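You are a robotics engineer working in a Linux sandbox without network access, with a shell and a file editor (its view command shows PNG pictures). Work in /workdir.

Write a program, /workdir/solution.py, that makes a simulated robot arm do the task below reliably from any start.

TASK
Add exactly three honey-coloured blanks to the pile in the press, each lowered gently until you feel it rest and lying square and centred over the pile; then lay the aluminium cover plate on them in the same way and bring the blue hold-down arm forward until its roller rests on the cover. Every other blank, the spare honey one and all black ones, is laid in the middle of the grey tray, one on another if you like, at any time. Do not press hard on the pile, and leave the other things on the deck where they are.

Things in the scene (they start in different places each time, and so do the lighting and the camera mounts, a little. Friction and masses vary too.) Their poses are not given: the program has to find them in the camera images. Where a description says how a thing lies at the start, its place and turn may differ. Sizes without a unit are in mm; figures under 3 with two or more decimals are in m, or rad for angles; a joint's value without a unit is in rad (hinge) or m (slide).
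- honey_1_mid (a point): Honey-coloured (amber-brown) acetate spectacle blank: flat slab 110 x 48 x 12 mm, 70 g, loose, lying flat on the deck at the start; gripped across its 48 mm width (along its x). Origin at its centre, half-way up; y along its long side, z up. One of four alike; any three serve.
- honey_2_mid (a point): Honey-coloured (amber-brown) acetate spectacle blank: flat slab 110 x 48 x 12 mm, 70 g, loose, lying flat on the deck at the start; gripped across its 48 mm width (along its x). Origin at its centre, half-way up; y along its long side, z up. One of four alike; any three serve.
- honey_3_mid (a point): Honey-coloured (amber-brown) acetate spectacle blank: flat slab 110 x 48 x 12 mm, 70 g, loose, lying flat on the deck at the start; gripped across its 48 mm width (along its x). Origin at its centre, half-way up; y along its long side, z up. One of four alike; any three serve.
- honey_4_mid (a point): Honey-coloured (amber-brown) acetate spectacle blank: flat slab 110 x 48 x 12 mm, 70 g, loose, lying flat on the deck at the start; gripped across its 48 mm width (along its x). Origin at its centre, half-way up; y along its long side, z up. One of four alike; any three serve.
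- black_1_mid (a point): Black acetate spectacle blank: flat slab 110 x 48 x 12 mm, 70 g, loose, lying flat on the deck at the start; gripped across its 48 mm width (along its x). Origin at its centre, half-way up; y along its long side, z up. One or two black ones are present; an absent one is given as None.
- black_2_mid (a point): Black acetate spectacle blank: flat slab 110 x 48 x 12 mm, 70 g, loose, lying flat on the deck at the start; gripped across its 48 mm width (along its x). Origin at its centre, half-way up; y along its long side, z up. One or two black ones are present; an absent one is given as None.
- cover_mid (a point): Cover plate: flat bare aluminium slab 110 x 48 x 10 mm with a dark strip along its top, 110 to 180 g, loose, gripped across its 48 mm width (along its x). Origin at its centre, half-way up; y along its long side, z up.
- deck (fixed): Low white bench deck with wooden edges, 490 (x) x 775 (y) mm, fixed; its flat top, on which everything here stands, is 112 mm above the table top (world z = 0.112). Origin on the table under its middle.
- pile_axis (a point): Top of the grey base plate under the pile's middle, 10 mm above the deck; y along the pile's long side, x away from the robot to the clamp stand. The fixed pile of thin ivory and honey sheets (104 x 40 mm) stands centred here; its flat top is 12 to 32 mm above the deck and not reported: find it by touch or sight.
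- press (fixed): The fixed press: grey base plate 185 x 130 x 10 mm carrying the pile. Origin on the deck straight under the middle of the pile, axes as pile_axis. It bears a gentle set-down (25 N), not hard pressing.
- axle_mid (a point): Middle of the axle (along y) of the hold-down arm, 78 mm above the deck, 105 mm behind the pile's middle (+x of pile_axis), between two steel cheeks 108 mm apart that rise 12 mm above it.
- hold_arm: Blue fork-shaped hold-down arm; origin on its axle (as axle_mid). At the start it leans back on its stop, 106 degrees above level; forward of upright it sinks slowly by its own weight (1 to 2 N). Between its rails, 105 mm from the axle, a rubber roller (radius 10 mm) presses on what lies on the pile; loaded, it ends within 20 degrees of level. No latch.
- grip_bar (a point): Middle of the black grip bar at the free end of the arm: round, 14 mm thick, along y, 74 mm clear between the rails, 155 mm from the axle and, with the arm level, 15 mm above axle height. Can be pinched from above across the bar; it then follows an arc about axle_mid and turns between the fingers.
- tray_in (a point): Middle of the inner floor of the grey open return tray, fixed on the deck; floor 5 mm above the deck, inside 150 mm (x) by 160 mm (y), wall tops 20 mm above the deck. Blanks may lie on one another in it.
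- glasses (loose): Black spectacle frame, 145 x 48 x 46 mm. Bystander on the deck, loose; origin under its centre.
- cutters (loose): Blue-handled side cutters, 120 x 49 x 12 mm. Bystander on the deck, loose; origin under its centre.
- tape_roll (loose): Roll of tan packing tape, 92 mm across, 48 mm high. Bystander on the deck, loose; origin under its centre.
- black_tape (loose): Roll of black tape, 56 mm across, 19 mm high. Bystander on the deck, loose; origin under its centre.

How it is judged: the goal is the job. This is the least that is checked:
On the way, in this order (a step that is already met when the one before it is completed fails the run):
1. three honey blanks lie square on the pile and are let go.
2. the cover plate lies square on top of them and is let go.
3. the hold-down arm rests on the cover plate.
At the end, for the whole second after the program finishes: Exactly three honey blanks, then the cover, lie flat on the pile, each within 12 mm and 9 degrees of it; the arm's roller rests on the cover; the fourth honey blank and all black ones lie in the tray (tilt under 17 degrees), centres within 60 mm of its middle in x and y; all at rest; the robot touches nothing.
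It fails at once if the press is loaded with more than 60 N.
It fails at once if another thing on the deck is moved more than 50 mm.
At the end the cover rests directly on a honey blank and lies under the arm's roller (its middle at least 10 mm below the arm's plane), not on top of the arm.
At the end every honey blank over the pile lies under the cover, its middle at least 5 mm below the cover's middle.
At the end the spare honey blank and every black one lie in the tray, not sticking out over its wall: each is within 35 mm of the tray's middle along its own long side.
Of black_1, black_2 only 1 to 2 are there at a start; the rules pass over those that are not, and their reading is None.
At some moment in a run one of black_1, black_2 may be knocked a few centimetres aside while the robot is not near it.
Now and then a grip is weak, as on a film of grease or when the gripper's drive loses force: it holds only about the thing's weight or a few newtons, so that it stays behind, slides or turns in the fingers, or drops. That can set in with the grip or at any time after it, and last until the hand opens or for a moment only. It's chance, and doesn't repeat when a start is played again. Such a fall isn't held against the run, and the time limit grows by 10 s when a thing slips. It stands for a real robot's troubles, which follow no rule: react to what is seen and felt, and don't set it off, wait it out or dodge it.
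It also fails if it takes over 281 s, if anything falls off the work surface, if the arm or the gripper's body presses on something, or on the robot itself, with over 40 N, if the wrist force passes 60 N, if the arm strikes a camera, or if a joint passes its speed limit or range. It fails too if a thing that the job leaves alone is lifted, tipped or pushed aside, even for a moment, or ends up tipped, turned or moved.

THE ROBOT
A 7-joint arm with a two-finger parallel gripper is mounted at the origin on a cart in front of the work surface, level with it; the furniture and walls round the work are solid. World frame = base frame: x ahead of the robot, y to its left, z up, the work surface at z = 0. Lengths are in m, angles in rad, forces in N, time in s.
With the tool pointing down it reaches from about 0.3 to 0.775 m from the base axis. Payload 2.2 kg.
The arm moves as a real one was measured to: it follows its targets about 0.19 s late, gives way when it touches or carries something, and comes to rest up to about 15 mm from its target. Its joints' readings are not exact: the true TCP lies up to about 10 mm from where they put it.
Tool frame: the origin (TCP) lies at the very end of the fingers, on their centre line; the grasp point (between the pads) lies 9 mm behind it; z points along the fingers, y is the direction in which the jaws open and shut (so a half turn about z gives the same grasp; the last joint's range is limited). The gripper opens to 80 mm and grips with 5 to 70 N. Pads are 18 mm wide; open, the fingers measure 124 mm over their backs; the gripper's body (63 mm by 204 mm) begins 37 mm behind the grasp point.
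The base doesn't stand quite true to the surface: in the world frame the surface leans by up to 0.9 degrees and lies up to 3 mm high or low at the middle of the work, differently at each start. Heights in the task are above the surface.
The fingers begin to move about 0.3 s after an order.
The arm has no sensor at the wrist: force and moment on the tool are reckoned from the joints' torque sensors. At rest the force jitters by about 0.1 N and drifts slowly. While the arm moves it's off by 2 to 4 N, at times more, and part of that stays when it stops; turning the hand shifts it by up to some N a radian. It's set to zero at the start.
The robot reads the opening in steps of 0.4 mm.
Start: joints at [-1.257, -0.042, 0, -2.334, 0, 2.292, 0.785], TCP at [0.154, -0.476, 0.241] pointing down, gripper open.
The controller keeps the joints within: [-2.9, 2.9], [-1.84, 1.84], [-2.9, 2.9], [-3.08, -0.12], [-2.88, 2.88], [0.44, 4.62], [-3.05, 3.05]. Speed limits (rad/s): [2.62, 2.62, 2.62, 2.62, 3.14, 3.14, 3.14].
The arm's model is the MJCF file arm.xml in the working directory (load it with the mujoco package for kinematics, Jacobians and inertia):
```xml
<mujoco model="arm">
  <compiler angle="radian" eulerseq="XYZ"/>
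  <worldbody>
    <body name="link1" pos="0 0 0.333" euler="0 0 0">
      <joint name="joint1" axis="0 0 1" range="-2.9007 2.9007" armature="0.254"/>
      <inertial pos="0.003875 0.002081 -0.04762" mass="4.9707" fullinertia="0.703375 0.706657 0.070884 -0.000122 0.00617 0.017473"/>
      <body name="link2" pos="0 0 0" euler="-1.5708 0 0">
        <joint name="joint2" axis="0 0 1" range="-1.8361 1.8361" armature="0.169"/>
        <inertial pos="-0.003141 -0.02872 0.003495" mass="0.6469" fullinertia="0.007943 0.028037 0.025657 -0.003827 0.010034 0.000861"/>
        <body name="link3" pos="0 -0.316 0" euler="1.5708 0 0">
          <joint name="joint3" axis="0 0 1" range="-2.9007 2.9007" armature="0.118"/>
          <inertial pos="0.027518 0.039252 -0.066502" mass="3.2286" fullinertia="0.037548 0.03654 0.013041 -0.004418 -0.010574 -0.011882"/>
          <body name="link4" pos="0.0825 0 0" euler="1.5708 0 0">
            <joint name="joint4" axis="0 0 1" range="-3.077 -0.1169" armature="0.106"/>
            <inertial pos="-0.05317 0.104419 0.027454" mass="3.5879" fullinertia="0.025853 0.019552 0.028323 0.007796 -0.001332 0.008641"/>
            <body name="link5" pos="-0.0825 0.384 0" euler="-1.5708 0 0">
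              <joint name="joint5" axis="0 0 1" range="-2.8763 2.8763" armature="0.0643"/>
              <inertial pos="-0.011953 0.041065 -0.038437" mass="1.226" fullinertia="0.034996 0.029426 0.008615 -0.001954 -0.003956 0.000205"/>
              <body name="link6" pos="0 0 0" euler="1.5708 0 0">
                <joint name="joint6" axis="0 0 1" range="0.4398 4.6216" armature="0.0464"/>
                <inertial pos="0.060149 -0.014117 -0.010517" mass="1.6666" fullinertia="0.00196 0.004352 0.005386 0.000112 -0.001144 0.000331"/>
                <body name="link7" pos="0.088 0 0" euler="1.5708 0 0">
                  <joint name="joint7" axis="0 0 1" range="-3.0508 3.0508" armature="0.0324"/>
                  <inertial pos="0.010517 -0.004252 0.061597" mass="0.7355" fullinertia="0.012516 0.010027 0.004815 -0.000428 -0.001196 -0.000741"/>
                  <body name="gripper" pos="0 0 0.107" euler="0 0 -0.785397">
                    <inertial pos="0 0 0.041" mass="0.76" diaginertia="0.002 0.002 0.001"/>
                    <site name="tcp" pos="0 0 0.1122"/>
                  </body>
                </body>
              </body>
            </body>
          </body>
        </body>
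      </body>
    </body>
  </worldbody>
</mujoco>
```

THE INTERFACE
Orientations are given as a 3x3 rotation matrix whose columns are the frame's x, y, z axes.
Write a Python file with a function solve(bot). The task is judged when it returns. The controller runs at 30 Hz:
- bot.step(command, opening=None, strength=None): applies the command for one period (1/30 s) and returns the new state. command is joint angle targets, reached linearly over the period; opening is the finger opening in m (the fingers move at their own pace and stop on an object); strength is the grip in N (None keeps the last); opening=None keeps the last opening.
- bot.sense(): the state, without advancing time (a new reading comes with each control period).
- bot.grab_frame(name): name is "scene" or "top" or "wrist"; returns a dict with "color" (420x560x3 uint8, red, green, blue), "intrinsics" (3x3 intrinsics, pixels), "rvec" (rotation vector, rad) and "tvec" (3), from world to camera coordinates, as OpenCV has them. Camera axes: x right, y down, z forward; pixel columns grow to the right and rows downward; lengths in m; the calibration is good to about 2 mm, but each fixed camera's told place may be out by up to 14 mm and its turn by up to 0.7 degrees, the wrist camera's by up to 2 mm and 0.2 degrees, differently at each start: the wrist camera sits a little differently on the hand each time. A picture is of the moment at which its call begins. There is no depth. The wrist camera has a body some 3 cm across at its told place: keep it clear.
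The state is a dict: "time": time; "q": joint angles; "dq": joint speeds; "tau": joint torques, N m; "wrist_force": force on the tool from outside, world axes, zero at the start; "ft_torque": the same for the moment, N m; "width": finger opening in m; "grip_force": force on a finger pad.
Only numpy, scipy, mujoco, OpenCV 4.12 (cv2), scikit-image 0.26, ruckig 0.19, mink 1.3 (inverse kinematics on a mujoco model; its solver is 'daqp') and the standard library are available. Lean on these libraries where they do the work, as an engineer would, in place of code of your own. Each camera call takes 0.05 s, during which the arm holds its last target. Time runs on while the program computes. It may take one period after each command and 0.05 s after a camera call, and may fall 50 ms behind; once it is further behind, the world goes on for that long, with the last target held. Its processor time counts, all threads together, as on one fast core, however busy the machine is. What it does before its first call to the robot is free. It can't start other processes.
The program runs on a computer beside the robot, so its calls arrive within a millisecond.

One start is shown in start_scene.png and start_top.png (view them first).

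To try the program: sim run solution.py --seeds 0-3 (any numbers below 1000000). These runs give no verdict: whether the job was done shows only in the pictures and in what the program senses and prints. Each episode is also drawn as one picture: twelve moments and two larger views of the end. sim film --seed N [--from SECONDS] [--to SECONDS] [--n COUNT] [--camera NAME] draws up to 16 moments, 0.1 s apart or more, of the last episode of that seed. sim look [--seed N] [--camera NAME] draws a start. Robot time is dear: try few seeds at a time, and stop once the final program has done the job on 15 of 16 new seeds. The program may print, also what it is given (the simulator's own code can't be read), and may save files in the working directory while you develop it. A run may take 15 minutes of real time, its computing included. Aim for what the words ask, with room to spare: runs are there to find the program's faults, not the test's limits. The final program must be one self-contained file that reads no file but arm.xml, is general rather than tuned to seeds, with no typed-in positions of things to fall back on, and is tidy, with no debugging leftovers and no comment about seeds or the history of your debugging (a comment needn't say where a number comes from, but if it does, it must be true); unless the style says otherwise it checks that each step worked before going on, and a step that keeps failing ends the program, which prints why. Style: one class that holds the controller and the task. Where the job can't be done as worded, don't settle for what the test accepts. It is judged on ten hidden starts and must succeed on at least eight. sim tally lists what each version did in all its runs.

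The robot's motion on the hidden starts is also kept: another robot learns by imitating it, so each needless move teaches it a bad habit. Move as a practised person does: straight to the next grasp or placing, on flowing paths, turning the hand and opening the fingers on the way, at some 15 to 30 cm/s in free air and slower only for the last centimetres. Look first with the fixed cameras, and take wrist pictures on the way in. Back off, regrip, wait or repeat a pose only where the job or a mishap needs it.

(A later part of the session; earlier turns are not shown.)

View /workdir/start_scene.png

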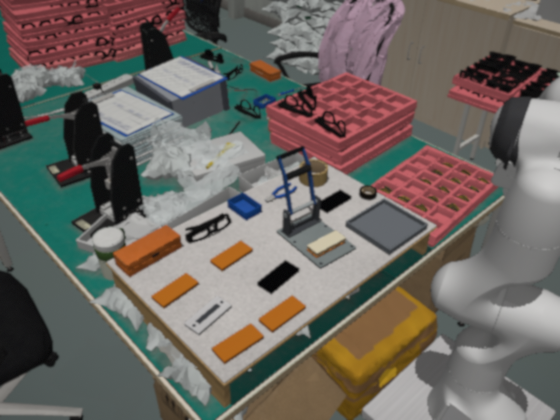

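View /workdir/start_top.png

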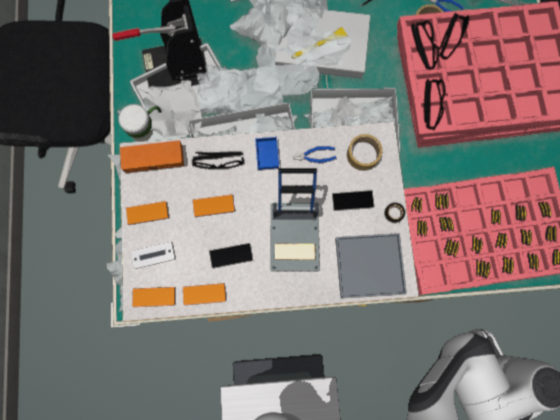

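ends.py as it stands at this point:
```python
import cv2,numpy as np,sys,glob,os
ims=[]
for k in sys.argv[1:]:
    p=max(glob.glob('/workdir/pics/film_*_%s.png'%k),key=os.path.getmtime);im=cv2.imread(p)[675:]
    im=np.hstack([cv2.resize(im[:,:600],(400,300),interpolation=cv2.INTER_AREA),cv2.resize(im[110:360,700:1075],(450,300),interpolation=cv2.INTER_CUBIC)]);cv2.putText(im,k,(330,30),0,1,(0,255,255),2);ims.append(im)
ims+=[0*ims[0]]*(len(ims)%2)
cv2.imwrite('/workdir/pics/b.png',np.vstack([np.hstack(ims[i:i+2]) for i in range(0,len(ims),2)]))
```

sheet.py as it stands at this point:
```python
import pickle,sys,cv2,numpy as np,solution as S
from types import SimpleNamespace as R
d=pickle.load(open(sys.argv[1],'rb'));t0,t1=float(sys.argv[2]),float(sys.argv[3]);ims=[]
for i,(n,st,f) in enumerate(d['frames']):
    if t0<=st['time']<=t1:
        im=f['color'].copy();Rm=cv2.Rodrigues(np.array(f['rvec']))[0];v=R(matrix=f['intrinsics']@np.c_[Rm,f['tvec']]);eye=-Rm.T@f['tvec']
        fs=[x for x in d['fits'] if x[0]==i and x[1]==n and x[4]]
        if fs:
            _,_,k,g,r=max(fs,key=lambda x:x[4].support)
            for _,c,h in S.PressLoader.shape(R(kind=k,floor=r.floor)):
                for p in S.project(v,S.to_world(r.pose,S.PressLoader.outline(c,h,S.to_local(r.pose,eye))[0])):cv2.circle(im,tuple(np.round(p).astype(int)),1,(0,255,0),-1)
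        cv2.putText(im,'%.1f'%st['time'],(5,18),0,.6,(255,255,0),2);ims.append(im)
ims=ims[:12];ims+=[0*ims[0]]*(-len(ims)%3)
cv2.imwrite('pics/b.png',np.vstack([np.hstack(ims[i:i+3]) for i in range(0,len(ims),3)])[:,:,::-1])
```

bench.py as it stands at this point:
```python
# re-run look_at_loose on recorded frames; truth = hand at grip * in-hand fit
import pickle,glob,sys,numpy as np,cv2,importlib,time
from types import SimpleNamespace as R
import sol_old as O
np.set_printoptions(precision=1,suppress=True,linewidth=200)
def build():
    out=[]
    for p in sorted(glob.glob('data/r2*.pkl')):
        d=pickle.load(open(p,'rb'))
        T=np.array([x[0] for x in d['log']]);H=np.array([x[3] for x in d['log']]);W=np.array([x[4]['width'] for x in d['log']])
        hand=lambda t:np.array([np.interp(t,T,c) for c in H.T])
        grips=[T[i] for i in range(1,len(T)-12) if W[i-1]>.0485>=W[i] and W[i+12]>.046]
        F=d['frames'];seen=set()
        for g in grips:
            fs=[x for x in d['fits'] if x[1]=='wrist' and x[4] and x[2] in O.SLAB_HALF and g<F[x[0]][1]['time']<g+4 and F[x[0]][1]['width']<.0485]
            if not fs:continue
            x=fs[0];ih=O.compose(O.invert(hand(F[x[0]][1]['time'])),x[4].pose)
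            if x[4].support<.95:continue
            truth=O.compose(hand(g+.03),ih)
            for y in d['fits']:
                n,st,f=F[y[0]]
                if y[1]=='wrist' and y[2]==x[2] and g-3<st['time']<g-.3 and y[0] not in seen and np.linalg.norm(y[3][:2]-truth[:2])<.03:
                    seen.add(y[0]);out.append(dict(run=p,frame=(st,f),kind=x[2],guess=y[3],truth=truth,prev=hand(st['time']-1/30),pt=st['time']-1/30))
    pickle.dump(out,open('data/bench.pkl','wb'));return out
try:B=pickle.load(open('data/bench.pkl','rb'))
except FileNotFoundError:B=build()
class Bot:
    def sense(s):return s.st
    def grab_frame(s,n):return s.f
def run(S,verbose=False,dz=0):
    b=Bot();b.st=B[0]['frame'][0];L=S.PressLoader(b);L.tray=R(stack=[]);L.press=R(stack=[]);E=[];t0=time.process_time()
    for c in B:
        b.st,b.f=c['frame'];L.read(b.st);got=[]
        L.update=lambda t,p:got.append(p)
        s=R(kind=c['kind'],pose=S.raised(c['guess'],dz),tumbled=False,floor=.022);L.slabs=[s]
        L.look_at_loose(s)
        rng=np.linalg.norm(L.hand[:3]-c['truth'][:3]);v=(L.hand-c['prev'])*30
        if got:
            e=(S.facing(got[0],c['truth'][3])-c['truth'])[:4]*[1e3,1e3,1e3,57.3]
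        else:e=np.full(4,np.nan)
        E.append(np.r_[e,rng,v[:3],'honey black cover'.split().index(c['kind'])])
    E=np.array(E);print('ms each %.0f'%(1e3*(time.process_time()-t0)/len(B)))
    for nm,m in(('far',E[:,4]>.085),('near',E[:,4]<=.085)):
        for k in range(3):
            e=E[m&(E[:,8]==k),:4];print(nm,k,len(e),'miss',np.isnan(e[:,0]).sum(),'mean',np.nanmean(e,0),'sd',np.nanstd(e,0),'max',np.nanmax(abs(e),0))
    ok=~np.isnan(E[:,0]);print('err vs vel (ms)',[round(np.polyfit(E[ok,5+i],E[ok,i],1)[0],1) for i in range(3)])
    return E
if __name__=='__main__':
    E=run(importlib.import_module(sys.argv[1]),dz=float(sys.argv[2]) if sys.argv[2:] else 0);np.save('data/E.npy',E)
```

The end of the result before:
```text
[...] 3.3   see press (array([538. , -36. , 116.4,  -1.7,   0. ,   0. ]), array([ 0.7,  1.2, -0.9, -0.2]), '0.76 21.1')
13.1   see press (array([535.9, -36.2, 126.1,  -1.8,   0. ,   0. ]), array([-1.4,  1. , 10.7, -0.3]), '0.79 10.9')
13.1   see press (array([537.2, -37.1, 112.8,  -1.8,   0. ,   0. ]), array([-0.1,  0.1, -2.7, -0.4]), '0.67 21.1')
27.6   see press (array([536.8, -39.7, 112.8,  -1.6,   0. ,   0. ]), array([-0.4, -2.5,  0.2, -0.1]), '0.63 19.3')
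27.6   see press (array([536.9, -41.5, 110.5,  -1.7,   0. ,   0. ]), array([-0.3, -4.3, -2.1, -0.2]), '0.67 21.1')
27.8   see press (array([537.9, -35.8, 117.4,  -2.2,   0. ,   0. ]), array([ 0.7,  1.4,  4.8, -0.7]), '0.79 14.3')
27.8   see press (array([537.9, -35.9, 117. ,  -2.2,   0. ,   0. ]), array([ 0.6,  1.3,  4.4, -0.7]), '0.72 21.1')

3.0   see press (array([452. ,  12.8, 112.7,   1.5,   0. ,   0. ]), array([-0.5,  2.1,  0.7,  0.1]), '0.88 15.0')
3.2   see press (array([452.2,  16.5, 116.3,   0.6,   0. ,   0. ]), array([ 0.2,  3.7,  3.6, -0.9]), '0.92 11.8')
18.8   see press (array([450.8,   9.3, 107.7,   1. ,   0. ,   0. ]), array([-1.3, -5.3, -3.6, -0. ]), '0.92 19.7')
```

```bash
cd /workdir && md5sum solution.py && sim run solution.py --seeds 300-305 | grep -v drawn; python ends.py 300 301 302 303 304 305
```

View /workdir/pics/b.png

```text
92be4b3484c71ead29d806fbb05eb861  solution.py
seed 300: ran (63.51 s, 0.29 s of it while the program computed)
  peaks (forces smoothed over 0.04 s; joint_speed as a share of its limit): {'wrist_N': 8.26, 'joint_speed': 0.31}
  printed:
    Done after 62 s.
seed 301: ran (64.35 s, 0.42 s of it while the program computed)
  peaks (forces smoothed over 0.04 s; joint_speed as a share of its limit): {'wrist_N': 51.22, 'joint_speed': 0.38}
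  printed:
    14.8 s: a black blank has been knocked aside in the tray.
    50.2 s: the fingers closed to 6 mm.
    51.6 s: the hand bumped into something.
    52.2 s: the hand bumped into something.
    54.5 s: the fingers closed to 3 mm.
    56.2 s: the hold-down arm stands at 104 degrees.
    57.8 s: the fingers closed to 3 mm.
    59.5 s: the hold-down arm stands at 104 degrees.
    61.6 s: the fingers closed to 6 mm.
    63.0 s: the hand bumped into something.
    Giving up after 63 s: 5 tries in a row failed, the last because the hand bumped into something.
seed 302: ran (64.25 s, 0.82 s of it while the program computed)
  peaks (forces smoothed over 0.04 s; joint_speed as a share of its limit): {'wrist_N': 8.56, 'joint_speed': 0.32}
  printed:
    7.3 s: the black slab slipped out of the fingers.
    11.6 s: the black slab slipped out of the fingers.
    Done after 63 s.
seed 303: ran (68.7 s, 0.5 s of it while the program computed)
  peaks (forces smoothed over 0.04 s; joint_speed as a share of its limit): {'wrist_N': 8.23, 'joint_speed': 0.32}
  printed:
    15.5 s: the black slab slipped out of the fingers.
    50.4 s: the honey slab has shifted in the fingers.
    Done after 67 s.
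seed 304: ran (68.39 s, 0.56 s of it while the program computed)
  peaks (forces smoothed over 0.04 s; joint_speed as a share of its limit): {'wrist_N': 9.4, 'joint_speed': 0.35}
  printed:
    31.6 s: the honey slab slipped out of the fingers.
    Done after 67 s.
seed 305: ran (54.43 s, 0.32 s of it while the program computed)
  peaks (forces smoothed over 0.04 s; joint_speed as a share of its limit): {'wrist_N': 6.38, 'joint_speed': 0.32}
  printed:
    Done after 53 s.
6 run
```

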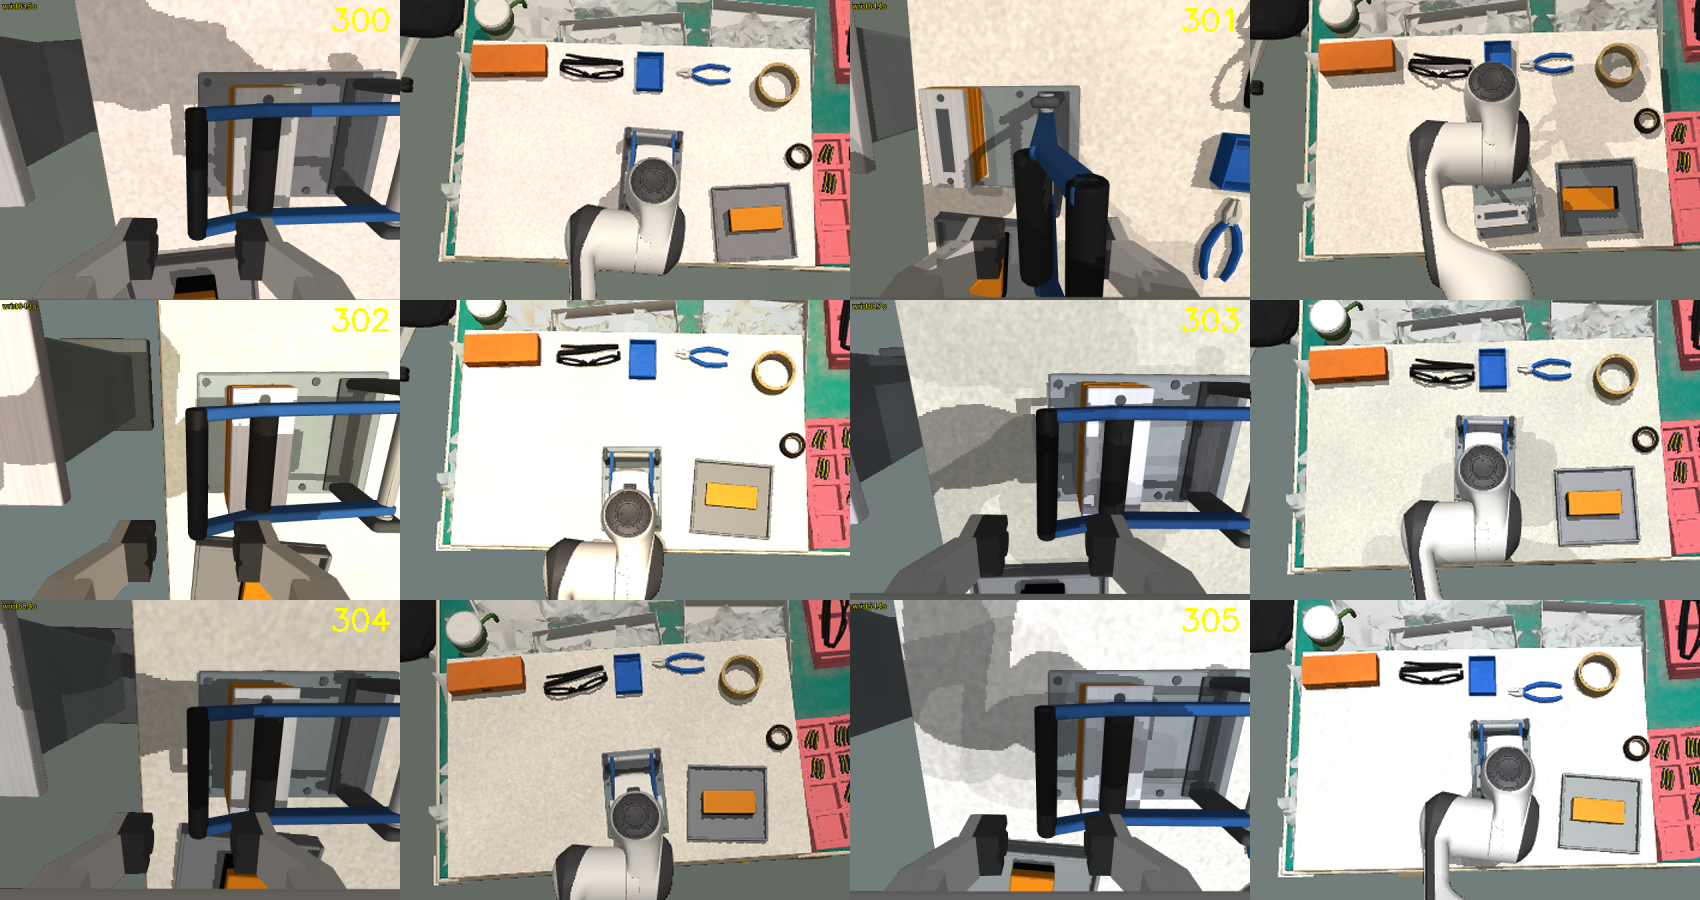

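```bash
cd /workdir && sim run dev.py --seeds 301 | grep -v drawn; f=$(ls -t data/r*.txt | head -1); echo $f; cut -c1-170 $f | head -70; python sheet.py ${f%.txt}.pkl 0.5 26
```

View /workdir/pics/b.png

```text
seed 301: ran (61.33 s, 0.51 s of it while the program computed)
  peaks (forces smoothed over 0.04 s; joint_speed as a share of its limit): {'wrist_N': 55.09, 'joint_speed': 0.37}
  printed:
    14.9 s: a black blank has been knocked aside in the tray.
    50.5 s: the fingers closed to 6 mm.
    51.9 s: the hand bumped into something.
    52.5 s: the hand bumped into something.
    54.0 s: the fingers closed to 3 mm.
    55.8 s: the hold-down arm stands at 104 degrees.
    57.8 s: the fingers closed to 6 mm.
    59.3 s: the hand bumped into something.
    59.9 s: the hand bumped into something.
    Giving up after 60 s: 5 tries in a row failed, the last because the hand bumped into something.
    r30540802 t+12.4 t-0.8 p+12.7 p+0.7 p+0.1 p+0.8 touch 101.9/4.0 w33.9 arm 104.0 want 4.0 | err [22.9  9.6 62.3]
    weak []
    laid: [ 1.9 -2.   0.3] [ 1.6 -3.   0.2] [ 1.1 -2.2  0.2] [ 0.6 -1.   0.1] [-0.  0. -0.] [0.8 1.3 0.4]
1 run
data/r30540802.txt
0.1 PICK black [ 652.1 -166.5  118.    -2.7    0.     0. ] side -3.19 [  0.   12.    0.1   0.    0.  -21.5] 0.068
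2.4   see press (array([419.7, -20.8,  99.9,   3.5,   0. ,   0. ]), array([ -5.3,  17.8, -12.1,  -1.4]), '0.86 15.4')
2.6   see press (array([419.7, -21.4,  99.7,   3.6,   0. ,   0. ]), array([ 0. , -0.6, -0.3,  0.1]), '1.00 12.0')
2.8   see black (array([ 656.1, -158.8,  114.1,   -3.1,    0. ,    0. ]), array([  3.7, -15.5,   8.2,  -0.4]), '0.95 22.0')
3.1   see black (array([ 656.4, -159.5,  116.8,   -3.2,    0. ,    0. ]), array([ 0.3, -0.7,  2.7, -0.1]), '0.84 22.0')
4.1   err at grip [-0.3  0.   0.1 -0.  -0.   0.1]
4.8   gripped 47.6 [-0.3  0.  -0.3 -0.  -0.1  0.1]
6.1   inhand black (array([ -0.2, -13.6,  -6.4,   0. ,  -0. ,  22.6]), '0.92') [ -0.  -11.1  -4.6   0.    0.   21.4]
7.1   touch [-1.6 -0.1  3.1]
7.5 LAID black tray True early 12.4
7.5 PICK honey [627.8  74.4 105.9 -24.1   0.    0. ] side -0.42 [  0.    0.   -0.8   0.    0.  -14.3] 0.068
8.0   laid black (array([ 0.3,  3. , -0.5, -0.1,  0. ,  0. ]), '0.82')
8.4   see press (array([424. , -35.6, 110.2,   4.1,   0. ,   0. ]), array([  4.3, -14.2,  10.4,   0.6]), '0.81 12.2')
8.6   see press (array([421.6, -25.2, 105.6,   4.3,   0. ,   0. ]), array([ 1.9, -3.8,  5.8,  0.7]), '0.80 7.5')
10.7   see honey (array([637.5,  57.8, 117.3, -25.1,   0. ,   0. ]), array([  9.7, -16.6,  11.5,  -1. ]), '0.86 22.0')
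10.9   see honey (array([636.4,  58.3, 118.6, -25.2,   0. ,   0. ]), array([-1. ,  0.5,  1.3, -0.1]), '0.96 22.0')
11.8   err at grip [ 0.5  1.5  1.5 -0.   0.   0.1]
12.4   gripped 47.6 [-0.   1.5 -0.6 -0.   0.1  0. ]
15.8   inhand honey (array([-0.3, -1.7, -0.2, -0. ,  0. , 13.4]), '1.00') [ 0.  -1.3 -1.1  0.  -0.  14.2]
17.6   touch [-0.9  0.1  3.9]
18.0 LAID honey tray True early -0.8
18.0 PICK honey [459.8 169.8 105.9  11.2   0.    0. ] side 0.20 [ 0.   0.  -2.5  0.   0.   0. ] 0.068
18.6   laid honey (array([0.8, 1.3, 1.6, 0.4, 0. , 0. ]), '0.80')
19.4   see press (array([426.7, -39.6,  98.7,   4.8,   0. ,   0. ]), array([  7. , -18.2,  -1.1,   1.3]), '0.20 11.7')
19.4   see press (array([425.9,  -7.9, 110.6,   4.8,   0. ,   0. ]), array([ 6.2, 13.4, 10.8,  1.2]), '0.44 12.0')
19.6   see press (array([425.5,   1.5, 108.1,   4.8,   0. ,   0. ]), array([ 5.8, 22.9,  8.3,  1.2]), '0.39 15.8')
19.6   see press (array([426.7,  -8.8, 110.7,   4.8,   0. ,   0. ]), array([ 7. , 12.6, 10.9,  1.2]), '0.43 12.0')
20.0   see honey (array([468.2, 158.9, 118.2,  10.9,   0. ,   0. ]), array([  8.4, -10.9,  12.4,  -0.3]), '0.96 22.0')
21.2   err at grip [ 0.4  0.1  0.7 -0.1 -0.   0.1]
21.8   gripped 47.6 [ 0.2  0.  -0.4 -0.1  0.   0. ]
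23.1   inhand honey (array([-0.3, -0. ,  3.3, -0. , -0. , -1.7]), '1.00') [-0.  -0.   1.8  0.   0.  -0.1]
24.1   touch [-0.1 -0.2  3.7]
24.4 LAID honey press True early 12.7
24.4 PICK honey [504.9 321.  106.   -7.8   0.    0. ] side -0.14 [ 0.   0.  -2.5  0.   0.   0. ] 0.068
25.1   laid honey (array([ 1.9, -2. ,  1.6,  0.3,  0. ,  0. ]), '0.75')
25.1   laid honey (array([-10. ,  -2. ,   1.9,   0.6,   0. ,   0. ]), '0.18')
25.1   laid honey (array([ 1.9, -2.1,  1.3,  0.2,  0. ,  0. ]), '0.73')
25.1   laid honey (array([  2.1, -12. ,  -0.3,  -0.1,   0. ,   0. ]), '0.71')
25.1   laid honey (array([ 2.2, 12. , -0.7,  0.1,  0. ,  0. ]), '0.55')
25.1   laid honey None
25.1   laid honey None
26.5   see honey (array([516.9, 310.4, 119.4,  -8.6,   0. ,   0. ]), array([ 12. , -10.6,  13.4,  -0.8]), '0.98 22.0')
27.6   err at grip [ 0.1 -0.   0.3 -0.  -0.1 -0.1]
28.3   gripped 47.6 [-0.  -0.1 -1.  -0.  -0.  -0.1]
30.2   inhand honey (array([-0.2,  0.3,  2.4,  0. , -0. , -1. ]), '1.00') [-0.  -0.   2.2  0.   0.   0.1]
31.8   touch [-1.2 -0.4  3.1]
32.1 LAID honey press True early 0.7
32.1 PICK honey [609.8 316.1 106.1  14.8   0.    0. ] side 0.26 [ 0.   0.  -2.5  0.   0.   0. ] 0.068
32.9   laid honey (array([ 1.6, -3. , -1.3,  0.2,  0. ,  0. ]), '0.79')
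32.9   laid honey None
32.9   laid honey (array([ 1.3, -0.8,  0.8,  0.3,  0. ,  0. ]), '0.77')
32.9   laid honey (array([  1.5, -11.9,  -1. ,  -0.2,   0. ,   0. ]), '0.82')
32.9   laid honey (array([ 1.6, 12.1, -1.5,  0.1,  0. ,  0. ]), '0.60')
32.9   laid honey None
32.9   laid honey None
34.3   see honey (array([624.6, 304.4, 115.9,  15. ,   0. ,   0. ]), array([ 14.8, -11.7,   9.8,   0.2]), '0.98 22.0')
34.5   see honey (array([623.7, 303.6, 118.8,  14.8,   0. ,   0. ]), array([-1. , -0.8,  2.8, -0.1]), '1.00 22.0')
35.4   err at grip [ 0.8 -0.1  2.4 -0.1 -0.1 -0.1]
36.0   gripped 47.6 [ 0.5 -0.2  1.3 -0.1 -0.  -0.2]
38.3   inhand honey (array([-0.3,  1.2,  0.2, -0.1,  0. , -1.1]), '1.00') [-0.   0.3  0.1  0.   0.   0.1]
39.8   touch [-0.6 -0.6  3.3]
40.1 LAID honey press True early 0.1
40.1 PICK cover [395.9 314.5 107.  -26.7   0.    0. ] side -0.47 [ 0.   0.  -1.5  0.   0.   0. ] 0.068
40.8   laid honey (array([ 1.1, -2.2, -1.3,  0.2,  0. ,  0. ]), '0.81')
41.9   see cover (array([408.1, 304.7, 119.7, -27.3,   0. ,   0. ]), array([12.2, -9.8, 12.7, -0.6]), '1.00 22.0')
42.1   see cover (array([408.4, 305.2, 120. , -27.3,   0. ,   0. ]), array([0.3, 0.4, 0.3, 0. ]), '0.98 22.0')
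43.1   err at grip [ 1.1 -1.4  0.8 -0.  -0.1  0. ]
43.7   gripped 47.6 [ 0.5 -1.  -0.5  0.  -0.1 -0.1]
45.5   inhand cover (array([-0.4,  0.6,  1.8, -0. ,  0. , -0.5]), '1.00') [-0.   0.7  0.7  0.   0.  -0. ]
46.9   touch [-2.1  0.4  5.1]
```

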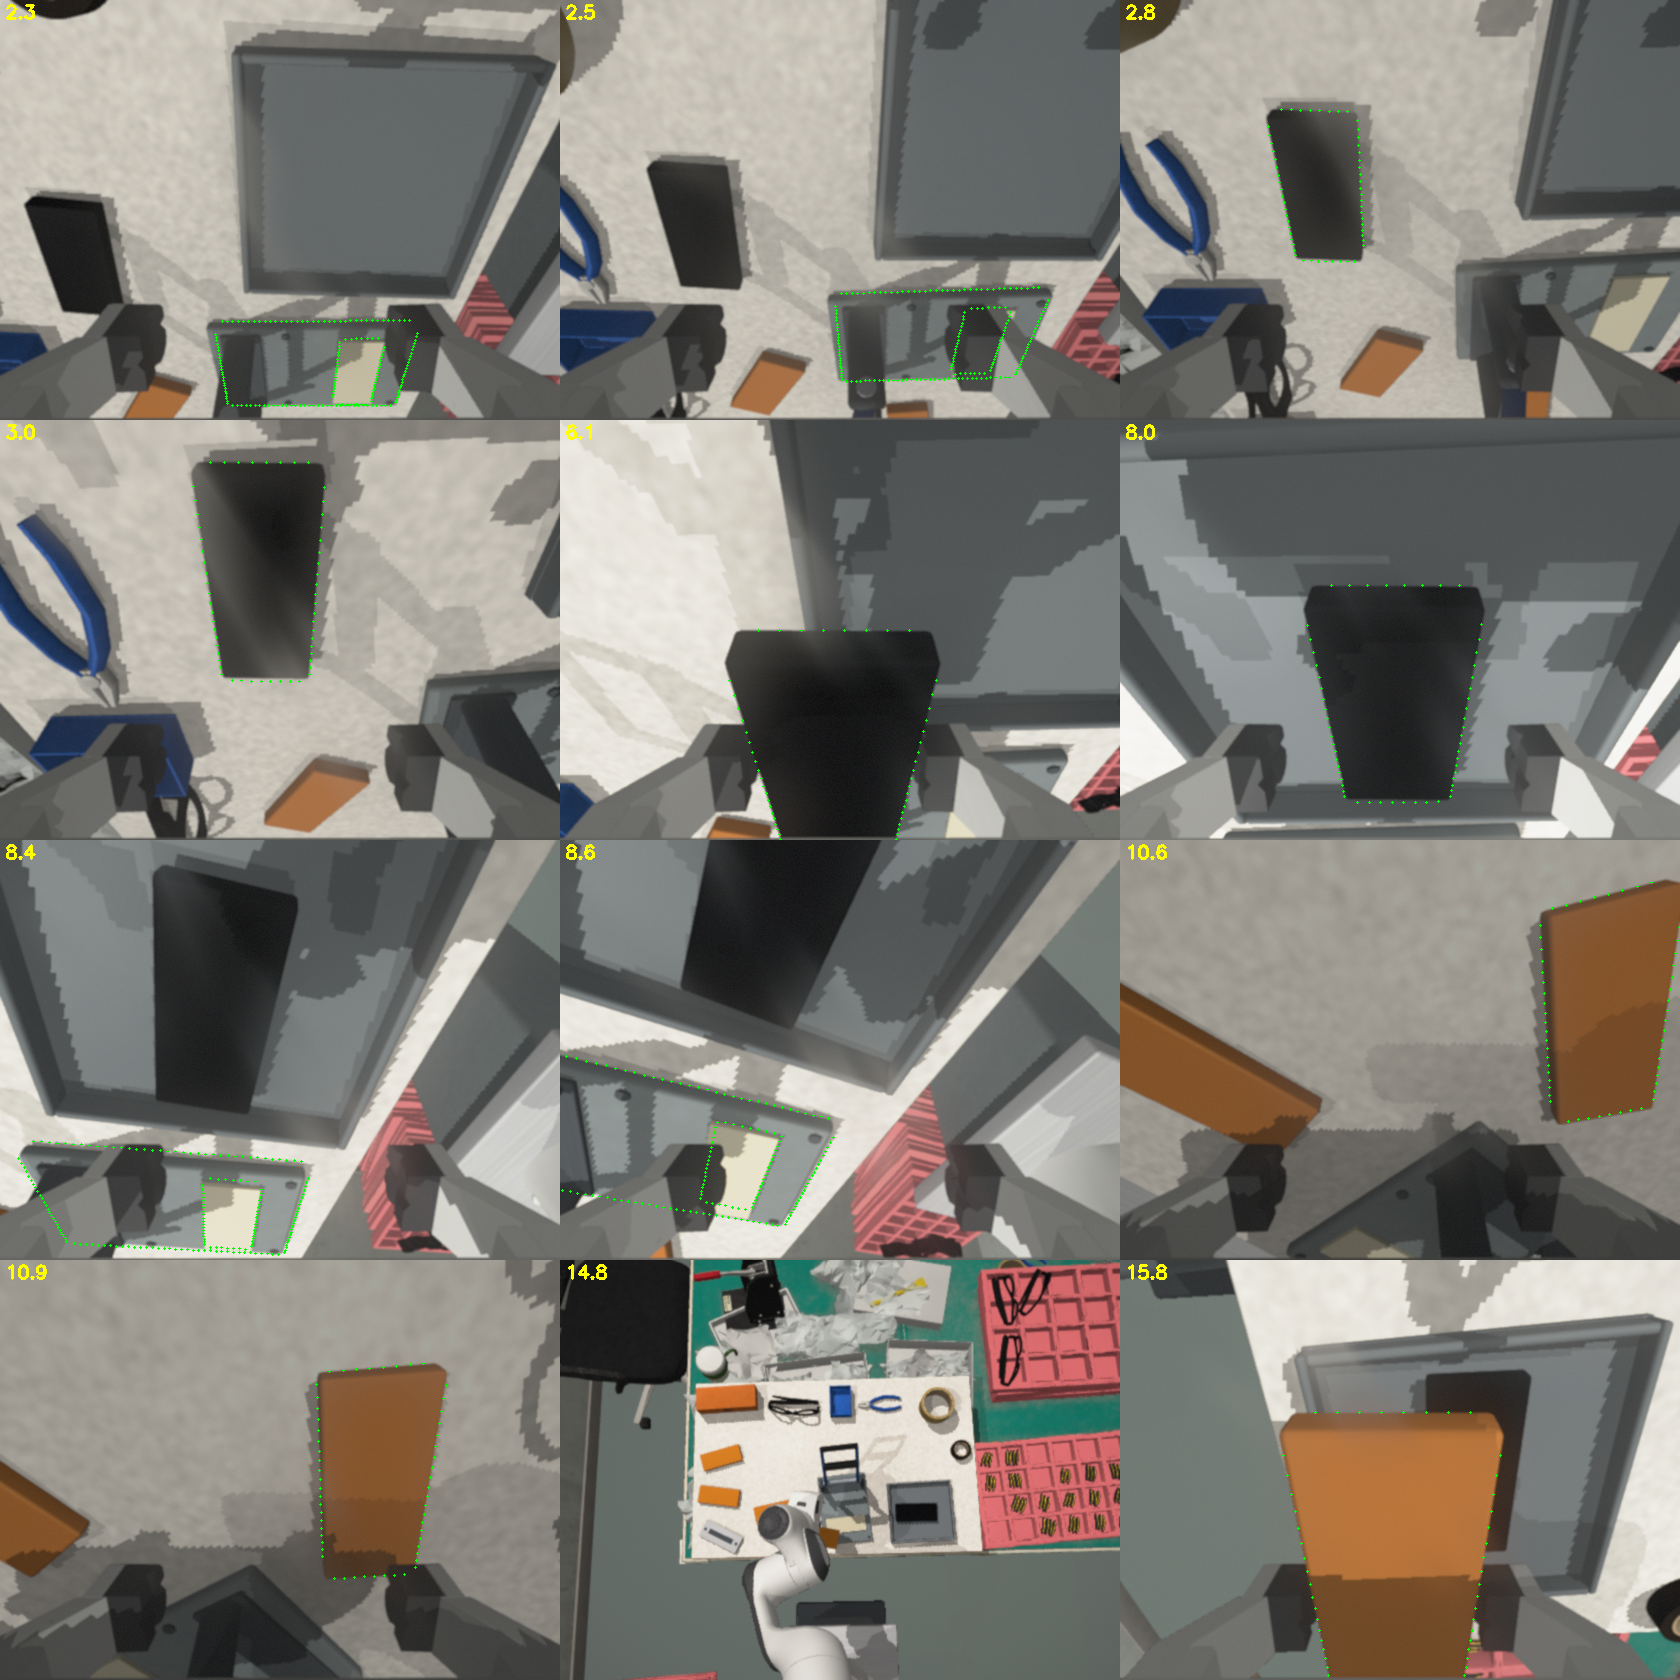

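```bash
cd /workdir && rm data/bench.pkl; sed -i "s#data/r2\*.pkl#data/r[23]*.pkl#" bench.py; cat > b9.py <<'EOF'
import pickle,glob,numpy as np,solution as S
from types import SimpleNamespace as R
from bench import B
np.set_printoptions(precision=1,suppress=True,linewidth=220)
class Bot:
    def sense(s):return s.st
    def grab_frame(s,n):return s.f[n]
done=set();rows=[]
for p in sorted({c['run'] for c in B})[::-1]:
    d=pickle.load(open(p,'rb'));F=d['frames'];b=Bot();b.st=F[0][1];b.f={n:f for n,_,f in F[:3]};L=S.PressLoader(b);L.survey()
    key=tuple(np.round(L.press.pose[:2]*200))
    for s in L.slabs:
        c=[c for c in B if c['run']==p and c['kind']==s.kind and np.linalg.norm(c['truth'][:2]-s.pose[:2])<.04 and abs(c['truth'][2]-.118)<.011]
        if c:L.anchors[id(s)]=s.surveyed[:2],c[0]['truth'][:3]-s.surveyed[:3],.0012
    if key in done or len(L.anchors)<4:continue
    done.add(key);T=L.corrected(L.press.surveyed);seen=set();print(p,len(L.anchors),L.pile_height)
    for x in d['fits']:
        if x[1]=='wrist' and x[2]=='press' and x[0] not in seen:
            seen.add(x[0]);b.st=F[x[0]][1];b.f['wrist']=F[x[0]][2];L.read(b.st)
            L.press.fits=[];L.press.pose=T+[.003,.004,0,0,0,0];got=[];L.update=lambda t,q:got.append(q);L.look_at_press(L.press)
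            v=L.picture('wrist');ray=v.eye-T[:3];px=S.project(v,S.to_world(T,[(0,0,.02)]))[0]
            print('   ang %.0f dist %.0f'%(np.degrees(np.arctan2(np.hypot(*ray[:2]),ray[2])),1e3*np.linalg.norm(ray)),S.to_local(T,v.eye)*1e3,px.round(),got and (got[0]-T)[:4]*[1e3,1e3,1e3,57],got and '%.2f'%L.press.fits[0].support)
EOF
python b9.py
```

```text
data/r30540802.pkl 5 0.012
   ang 58 dist 388 [  58.4 -323.4  205.8] [357. 385.] [ -5.2  14.3 -12.6  -1.4] 0.91
   ang 58 dist 378 [ 105.6 -301.3  201.6] [423. 356.] [  2.4  14.5 -13.1  -1.1] 1.00
   ang 63 dist 309 [  -9.8 -276.2  138.7] [227. 393.] [-0.9 -0.6 -2.2 -0.8] 0.80
   ang 58 dist 264 [   1.2 -222.8  141.6] [168. 348.] [-1.   5.3 -2.7 -0.6] 0.82
   ang 29 dist 184 [-22.5  87.5 160.4] [332. 246.] [ 2.9  2.6 -1.2 -0. ] 0.98
   ang 41 dist 218 [-22.  142.3 163.1] [317. 346.] [ 3.8  0.8 -1.9  0. ] 0.94
data/r30133330.pkl 4 0.02113882444403065
   ang 22 dist 249 [-74.3  57.2 230.8] [420. 169.] [-1.1  0.4  8.7  0.2] 0.89
   ang 30 dist 268 [-77.7 111.2 230.9] [388. 275.] [] []
   ang 29 dist 210 [-70.1  76.2 183.1] [436. 241.] [] []
   ang 21 dist 204 [-62.6  39.7 189.8] [406. 191.] [] []
   ang 30 dist 219 [-54.6  93.8 189.8] [363. 289.] [-0.5  1.8  8.4 -0.4] 0.72
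data/r30110678.pkl 5 0.016169432558759692
   ang 22 dist 246 [-69.3  61.2 228. ] [423. 166.] [0.2 4.2 2.2 0.1] 0.89
   ang 31 dist 268 [-69.6 120.1 228.9] [412. 268.] [ 0.4  7.8  5.7 -0.7] 0.92
   ang 18 dist 189 [-11.3  57.3 179.7] [318. 215.] [-0.8 -0.2 -3.8 -0.6] 0.86
data/r28793074.pkl 4 0.01292246377023225
   ang 25 dist 238 [-48.5  87.6 215.5] [387. 190.] [ 0.5 -0.2 -0.6 -0.1] 1.00
   ang 35 dist 263 [-49.1 143.2 215. ] [358. 277.] [ 1.2 -1.5 -1.2  0.1] 1.00
   ang 16 dist 188 [-18.   48.3 180.7] [318. 200.] [-0.9 -0.1 -1.2  0. ] 0.98
   ang 31 dist 211 [-11.8 107.5 181.1] [303. 307.] [-0.1 -1.3 -1.5  0.1] 1.00
   ang 25 dist 202 [-56.8  62.9 183. ] [419. 207.] [0.4 1.  0.1 0.1] 1.00
   ang 36 dist 226 [-60.  120.4 182.2] [443. 301.] [ 0.3  2.4  6.9 -0.1] 0.96
   ang 17 dist 234 [  1.6  67.6 224. ] [281. 209.] [] []
   ang 19 dist 226 [  0.8  73.  214.3] [282. 223.] [] []
data/r28630988.pkl 7 0.01535700627843203
   ang 26 dist 251 [-29.9 104.9 226. ] [416. 216.] [ 2.  -2.   0.2 -0.5] 0.99
   ang 37 dist 284 [-36.  166.2 227.3] [411. 317.] [ 3.  -0.9  1.  -0.6] 1.00
   ang 15 dist 187 [-11.9  48.3 180.1] [316. 197.] [ 0.8 -1.6 -0.1 -0.3] 0.91
   ang 30 dist 209 [ -8.4 103.2 181. ] [318. 297.] [ 2.4 -2.   0.2 -0.6] 0.90
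   ang 16 dist 212 [-15.4 -55.5 204. ] [310. 133.] [-0.8 -3.5 -3.  -0.5] 0.93
   ang 14 dist 211 [-15.7 -48.5 204.5] [310. 143.] [-0.6 -3.4 -2.8 -0.5] 0.94
   ang 11 dist 231 [-17.4  40.6 227.2] [318. 161.] [ 0.9 -2.4 -0.2 -0.5] 0.94
   ang 23 dist 248 [-12.   97.  228.4] [316. 248.] [ 1.5 -2.8 -0.6 -0.5] 1.00
data/r27908687.pkl 5 0.013326284112686585
   ang 19 dist 239 [-54.4  57.  226. ] [383. 182.] [1.  3.  4.8 0.2] 0.86
   ang 28 dist 257 [-43.9 113.4 226. ] [359. 271.] [ 1.4  4.1  5.6 -0. ] 0.92
   ang 25 dist 200 [-57.4  63.9 180.7] [419. 215.] [0.8 1.2 0.9 0.2] 0.93
   ang 37 dist 227 [-66.  119.1 181.2] [441. 307.] [ 1.   5.1  4.5 -0.2] 0.78
data/r27907653.pkl 5 0.026932705846896936
   ang 22 dist 242 [-57.5  70.3 224.4] [374. 216.] [ 3.   2.7 -2.6  0.2] 0.87
   ang 31 dist 263 [-51.5 126.6 225.1] [339. 300.] [ 2.9  0.9 -2.4 -0.3] 0.91
   ang 6 dist 200 [-18.2  -9.5 199.3] [321. 173.] [-0.   0.8 -3.  -0.3] 0.87
   ang 16 dist 204 [-18.2  54.2 195.6] [312. 278.] [ 1.4  1.6 -0.8 -0.3] 0.85
data/r27890449.pkl 6 0.018868739066402778
   ang 22 dist 245 [-74.2  51.9 227.6] [426. 155.] [-0.7 -0.8  0.4 -0.1] 0.85
   ang 30 dist 262 [-69.9 109.1 227.4] [426. 245.] [ 0.4 -1.1  1.6  0.1] 0.86
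   ang 16 dist 188 [ -8.5  52.1 180.9] [318. 202.] [-1.4 -1.6 -0.9  0.2] 0.99
   ang 31 dist 211 [ -6.5 108.3 181.5] [330. 303.] [-0.1 -2.7 -0.8 -0. ] 0.88
   ang 20 dist 193 [-32.1  57.6 181.5] [363. 209.] [-0.6 -1.  -0.2  0. ] 0.95
   ang 33 dist 217 [-29.3 113.9 182.1] [363. 309.] [ 0.2 -2.6 -1.1  0. ] 0.96
data/r26925210.pkl 6 0.031137235025263166
   ang 20 dist 240 [-38.1  72.2 225.3] [377. 195.] [ 1.2 -0.5  0.6 -0.1] 0.79
   ang 31 dist 265 [-42.5 130.8 226.3] [369. 291.] [ 1.2 -1.1 -2.   0.2] 0.95
   ang 15 dist 193 [-25.6  42.9 186.1] [322. 211.] [-0.1 -0.6 -2.5  0.1] 0.88
data/r26922118.pkl 6 0.025974079592462746
   ang 16 dist 234 [-18.3  63.5 224.9] [362. 175.] [ 3.2 -3.3  0.1 -0.4] 1.00
   ang 29 dist 258 [-22.5 124.2 224.8] [368. 276.] [ 4.3  3.5 -5.9 -0.6] 0.74
   ang 18 dist 189 [-14.3  55.  179.8] [331. 207.] [ 2.7 -3.1 -0.3 -0.1] 0.89
   ang 18 dist 189 [-34.5  47.  179.8] [364. 192.] [ 3.8 -2.9 -0.2 -0.2] 0.89
   ang 31 dist 210 [-32.  102.6 180.6] [355. 296.] [ 4.6 -3.2  0.1 -0.4] 0.92
data/r26180385.pkl 6 0.029480399971119002
   ang 17 dist 235 [-41.   57.4 223.9] [359. 188.] [ 0.6  0.1 -0.   0.1] 1.00
   ang 28 dist 254 [-35.5 113.6 224.5] [334. 277.] [ 1.6 -0.8 -0.3 -0.1] 0.99
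   ang 17 dist 190 [-12.7  52.7 182. ] [316. 205.] [-0.   0.1 -1.6  0.1] 1.00
   ang 31 dist 213 [-10.8 110.5 181.5] [320. 309.] [ 0.2 -1.8 -4.   0. ] 0.93
   ang 13 dist 194 [-21.7  36.3 189.1] [322. 198.] [-0.4 -0.2 -0.9  0.1] 0.88
   ang 29 dist 211 [-23.1  98.1 185.6] [310. 301.] [ 0.7 -0.6 -0.9  0. ] 0.99
data/r26171871.pkl 6 0.019621884127211945
   ang 19 dist 235 [ -8.7  76.  222.7] [360. 200.] [ 0.4 -0.8 -1.3  0.7] 0.99
   ang 31 dist 262 [-15.4 136.2 223.8] [361. 295.] [ 1.4 -2.5 -1.9  0.6] 0.93
   ang 18 dist 191 [-26.1  52.  181.9] [324. 211.] [ 0.9 -0.1 -0.8  0.7] 1.00
   ang 10 dist 205 [-14.1 -34.4 201.8] [310. 150.] [-1.7 -1.4 -3.   0.6] 0.94
   ang 10 dist 204 [-20.7  26.7 200.7] [327. 244.] [-0.4 -0.9 -2.   0.8] 0.99
data/r26171654.pkl 5 0.024951099630025737
   ang 21 dist 245 [-26.   82.3 229. ] [397. 182.] [ 2.3 -0.8 -2.1 -0.2] 0.93
   ang 33 dist 273 [-32.5 144.8 228.7] [410. 285.] [ 3.4 -1.9 -2.7 -0.2] 0.96
   ang 10 dist 202 [-29.2 -17.7 198.7] [338. 163.] [ 0.2 -1.9 -4.2 -0.1] 0.89
   ang 15 dist 204 [-28.2  43.6 196.8] [354. 260.] [ 1.2 -1.1 -3.2 -0. ] 0.99
data/r25890177.pkl 4 0.02914917134421087
   ang 25 dist 245 [-78.4  65.4 222.9] [420. 199.] [ 0.6 -0.8 -0.7  0.4] 0.94
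   ang 33 dist 267 [-91.  115.5 222.9] [382. 301.] [ 1.4 -1.7 -1.   0.3] 0.78
data/r25886564.pkl 6 0.012
   ang 21 dist 244 [-65.2  57.9 227.4] [405. 177.] [ 1.8  1.2 -0.2  0.2] 1.00
   ang 30 dist 264 [-67.7 115.1 228.1] [384. 276.] [ 2.5 -0.4 -1.9  0.2] 1.00
data/r24904168.pkl 7 0.012
   ang 19 dist 221 [-19.  -70.1 208.4] [336. 105.] [-3.2 -4.7  1.1  0.2] 0.88
   ang 8 dist 208 [-27.9  -3.4 205.9] [339. 206.] [-1.  -1.6 -1.1  0.1] 0.94
   ang 11 dist 183 [-22.8  28.2 179.7] [324. 163.] [-0.4  0.  -1.7  0.2] 0.94
   ang 26 dist 201 [-31.6  82.8 180.5] [320. 271.] [ 0.5 -0.1 -1.5  0.2] 1.00
   ang 12 dist 185 [-19.8  34.6 180.3] [325. 172.] [-0.4  0.1 -1.8  0.2] 0.93
   ang 27 dist 203 [-17.4  89.3 181.6] [318. 275.] [-0.  -0.5 -2.   0.2] 0.97
data/r24687769.pkl 6 0.01721904806099031
   ang 23 dist 218 [-80.9  28.1 200.5] [446. 147.] [-1.6 -1.2 -1.7  0.3] 0.84
   ang 26 dist 223 [-55.9  79.5 200.3] [387. 241.] [-1.5 -1.2 -0.   0.3] 0.94
   ang 35 dist 243 [-30.7 135.7 199.8] [336. 329.] [-0.8 -1.   1.   0.2] 0.84
```

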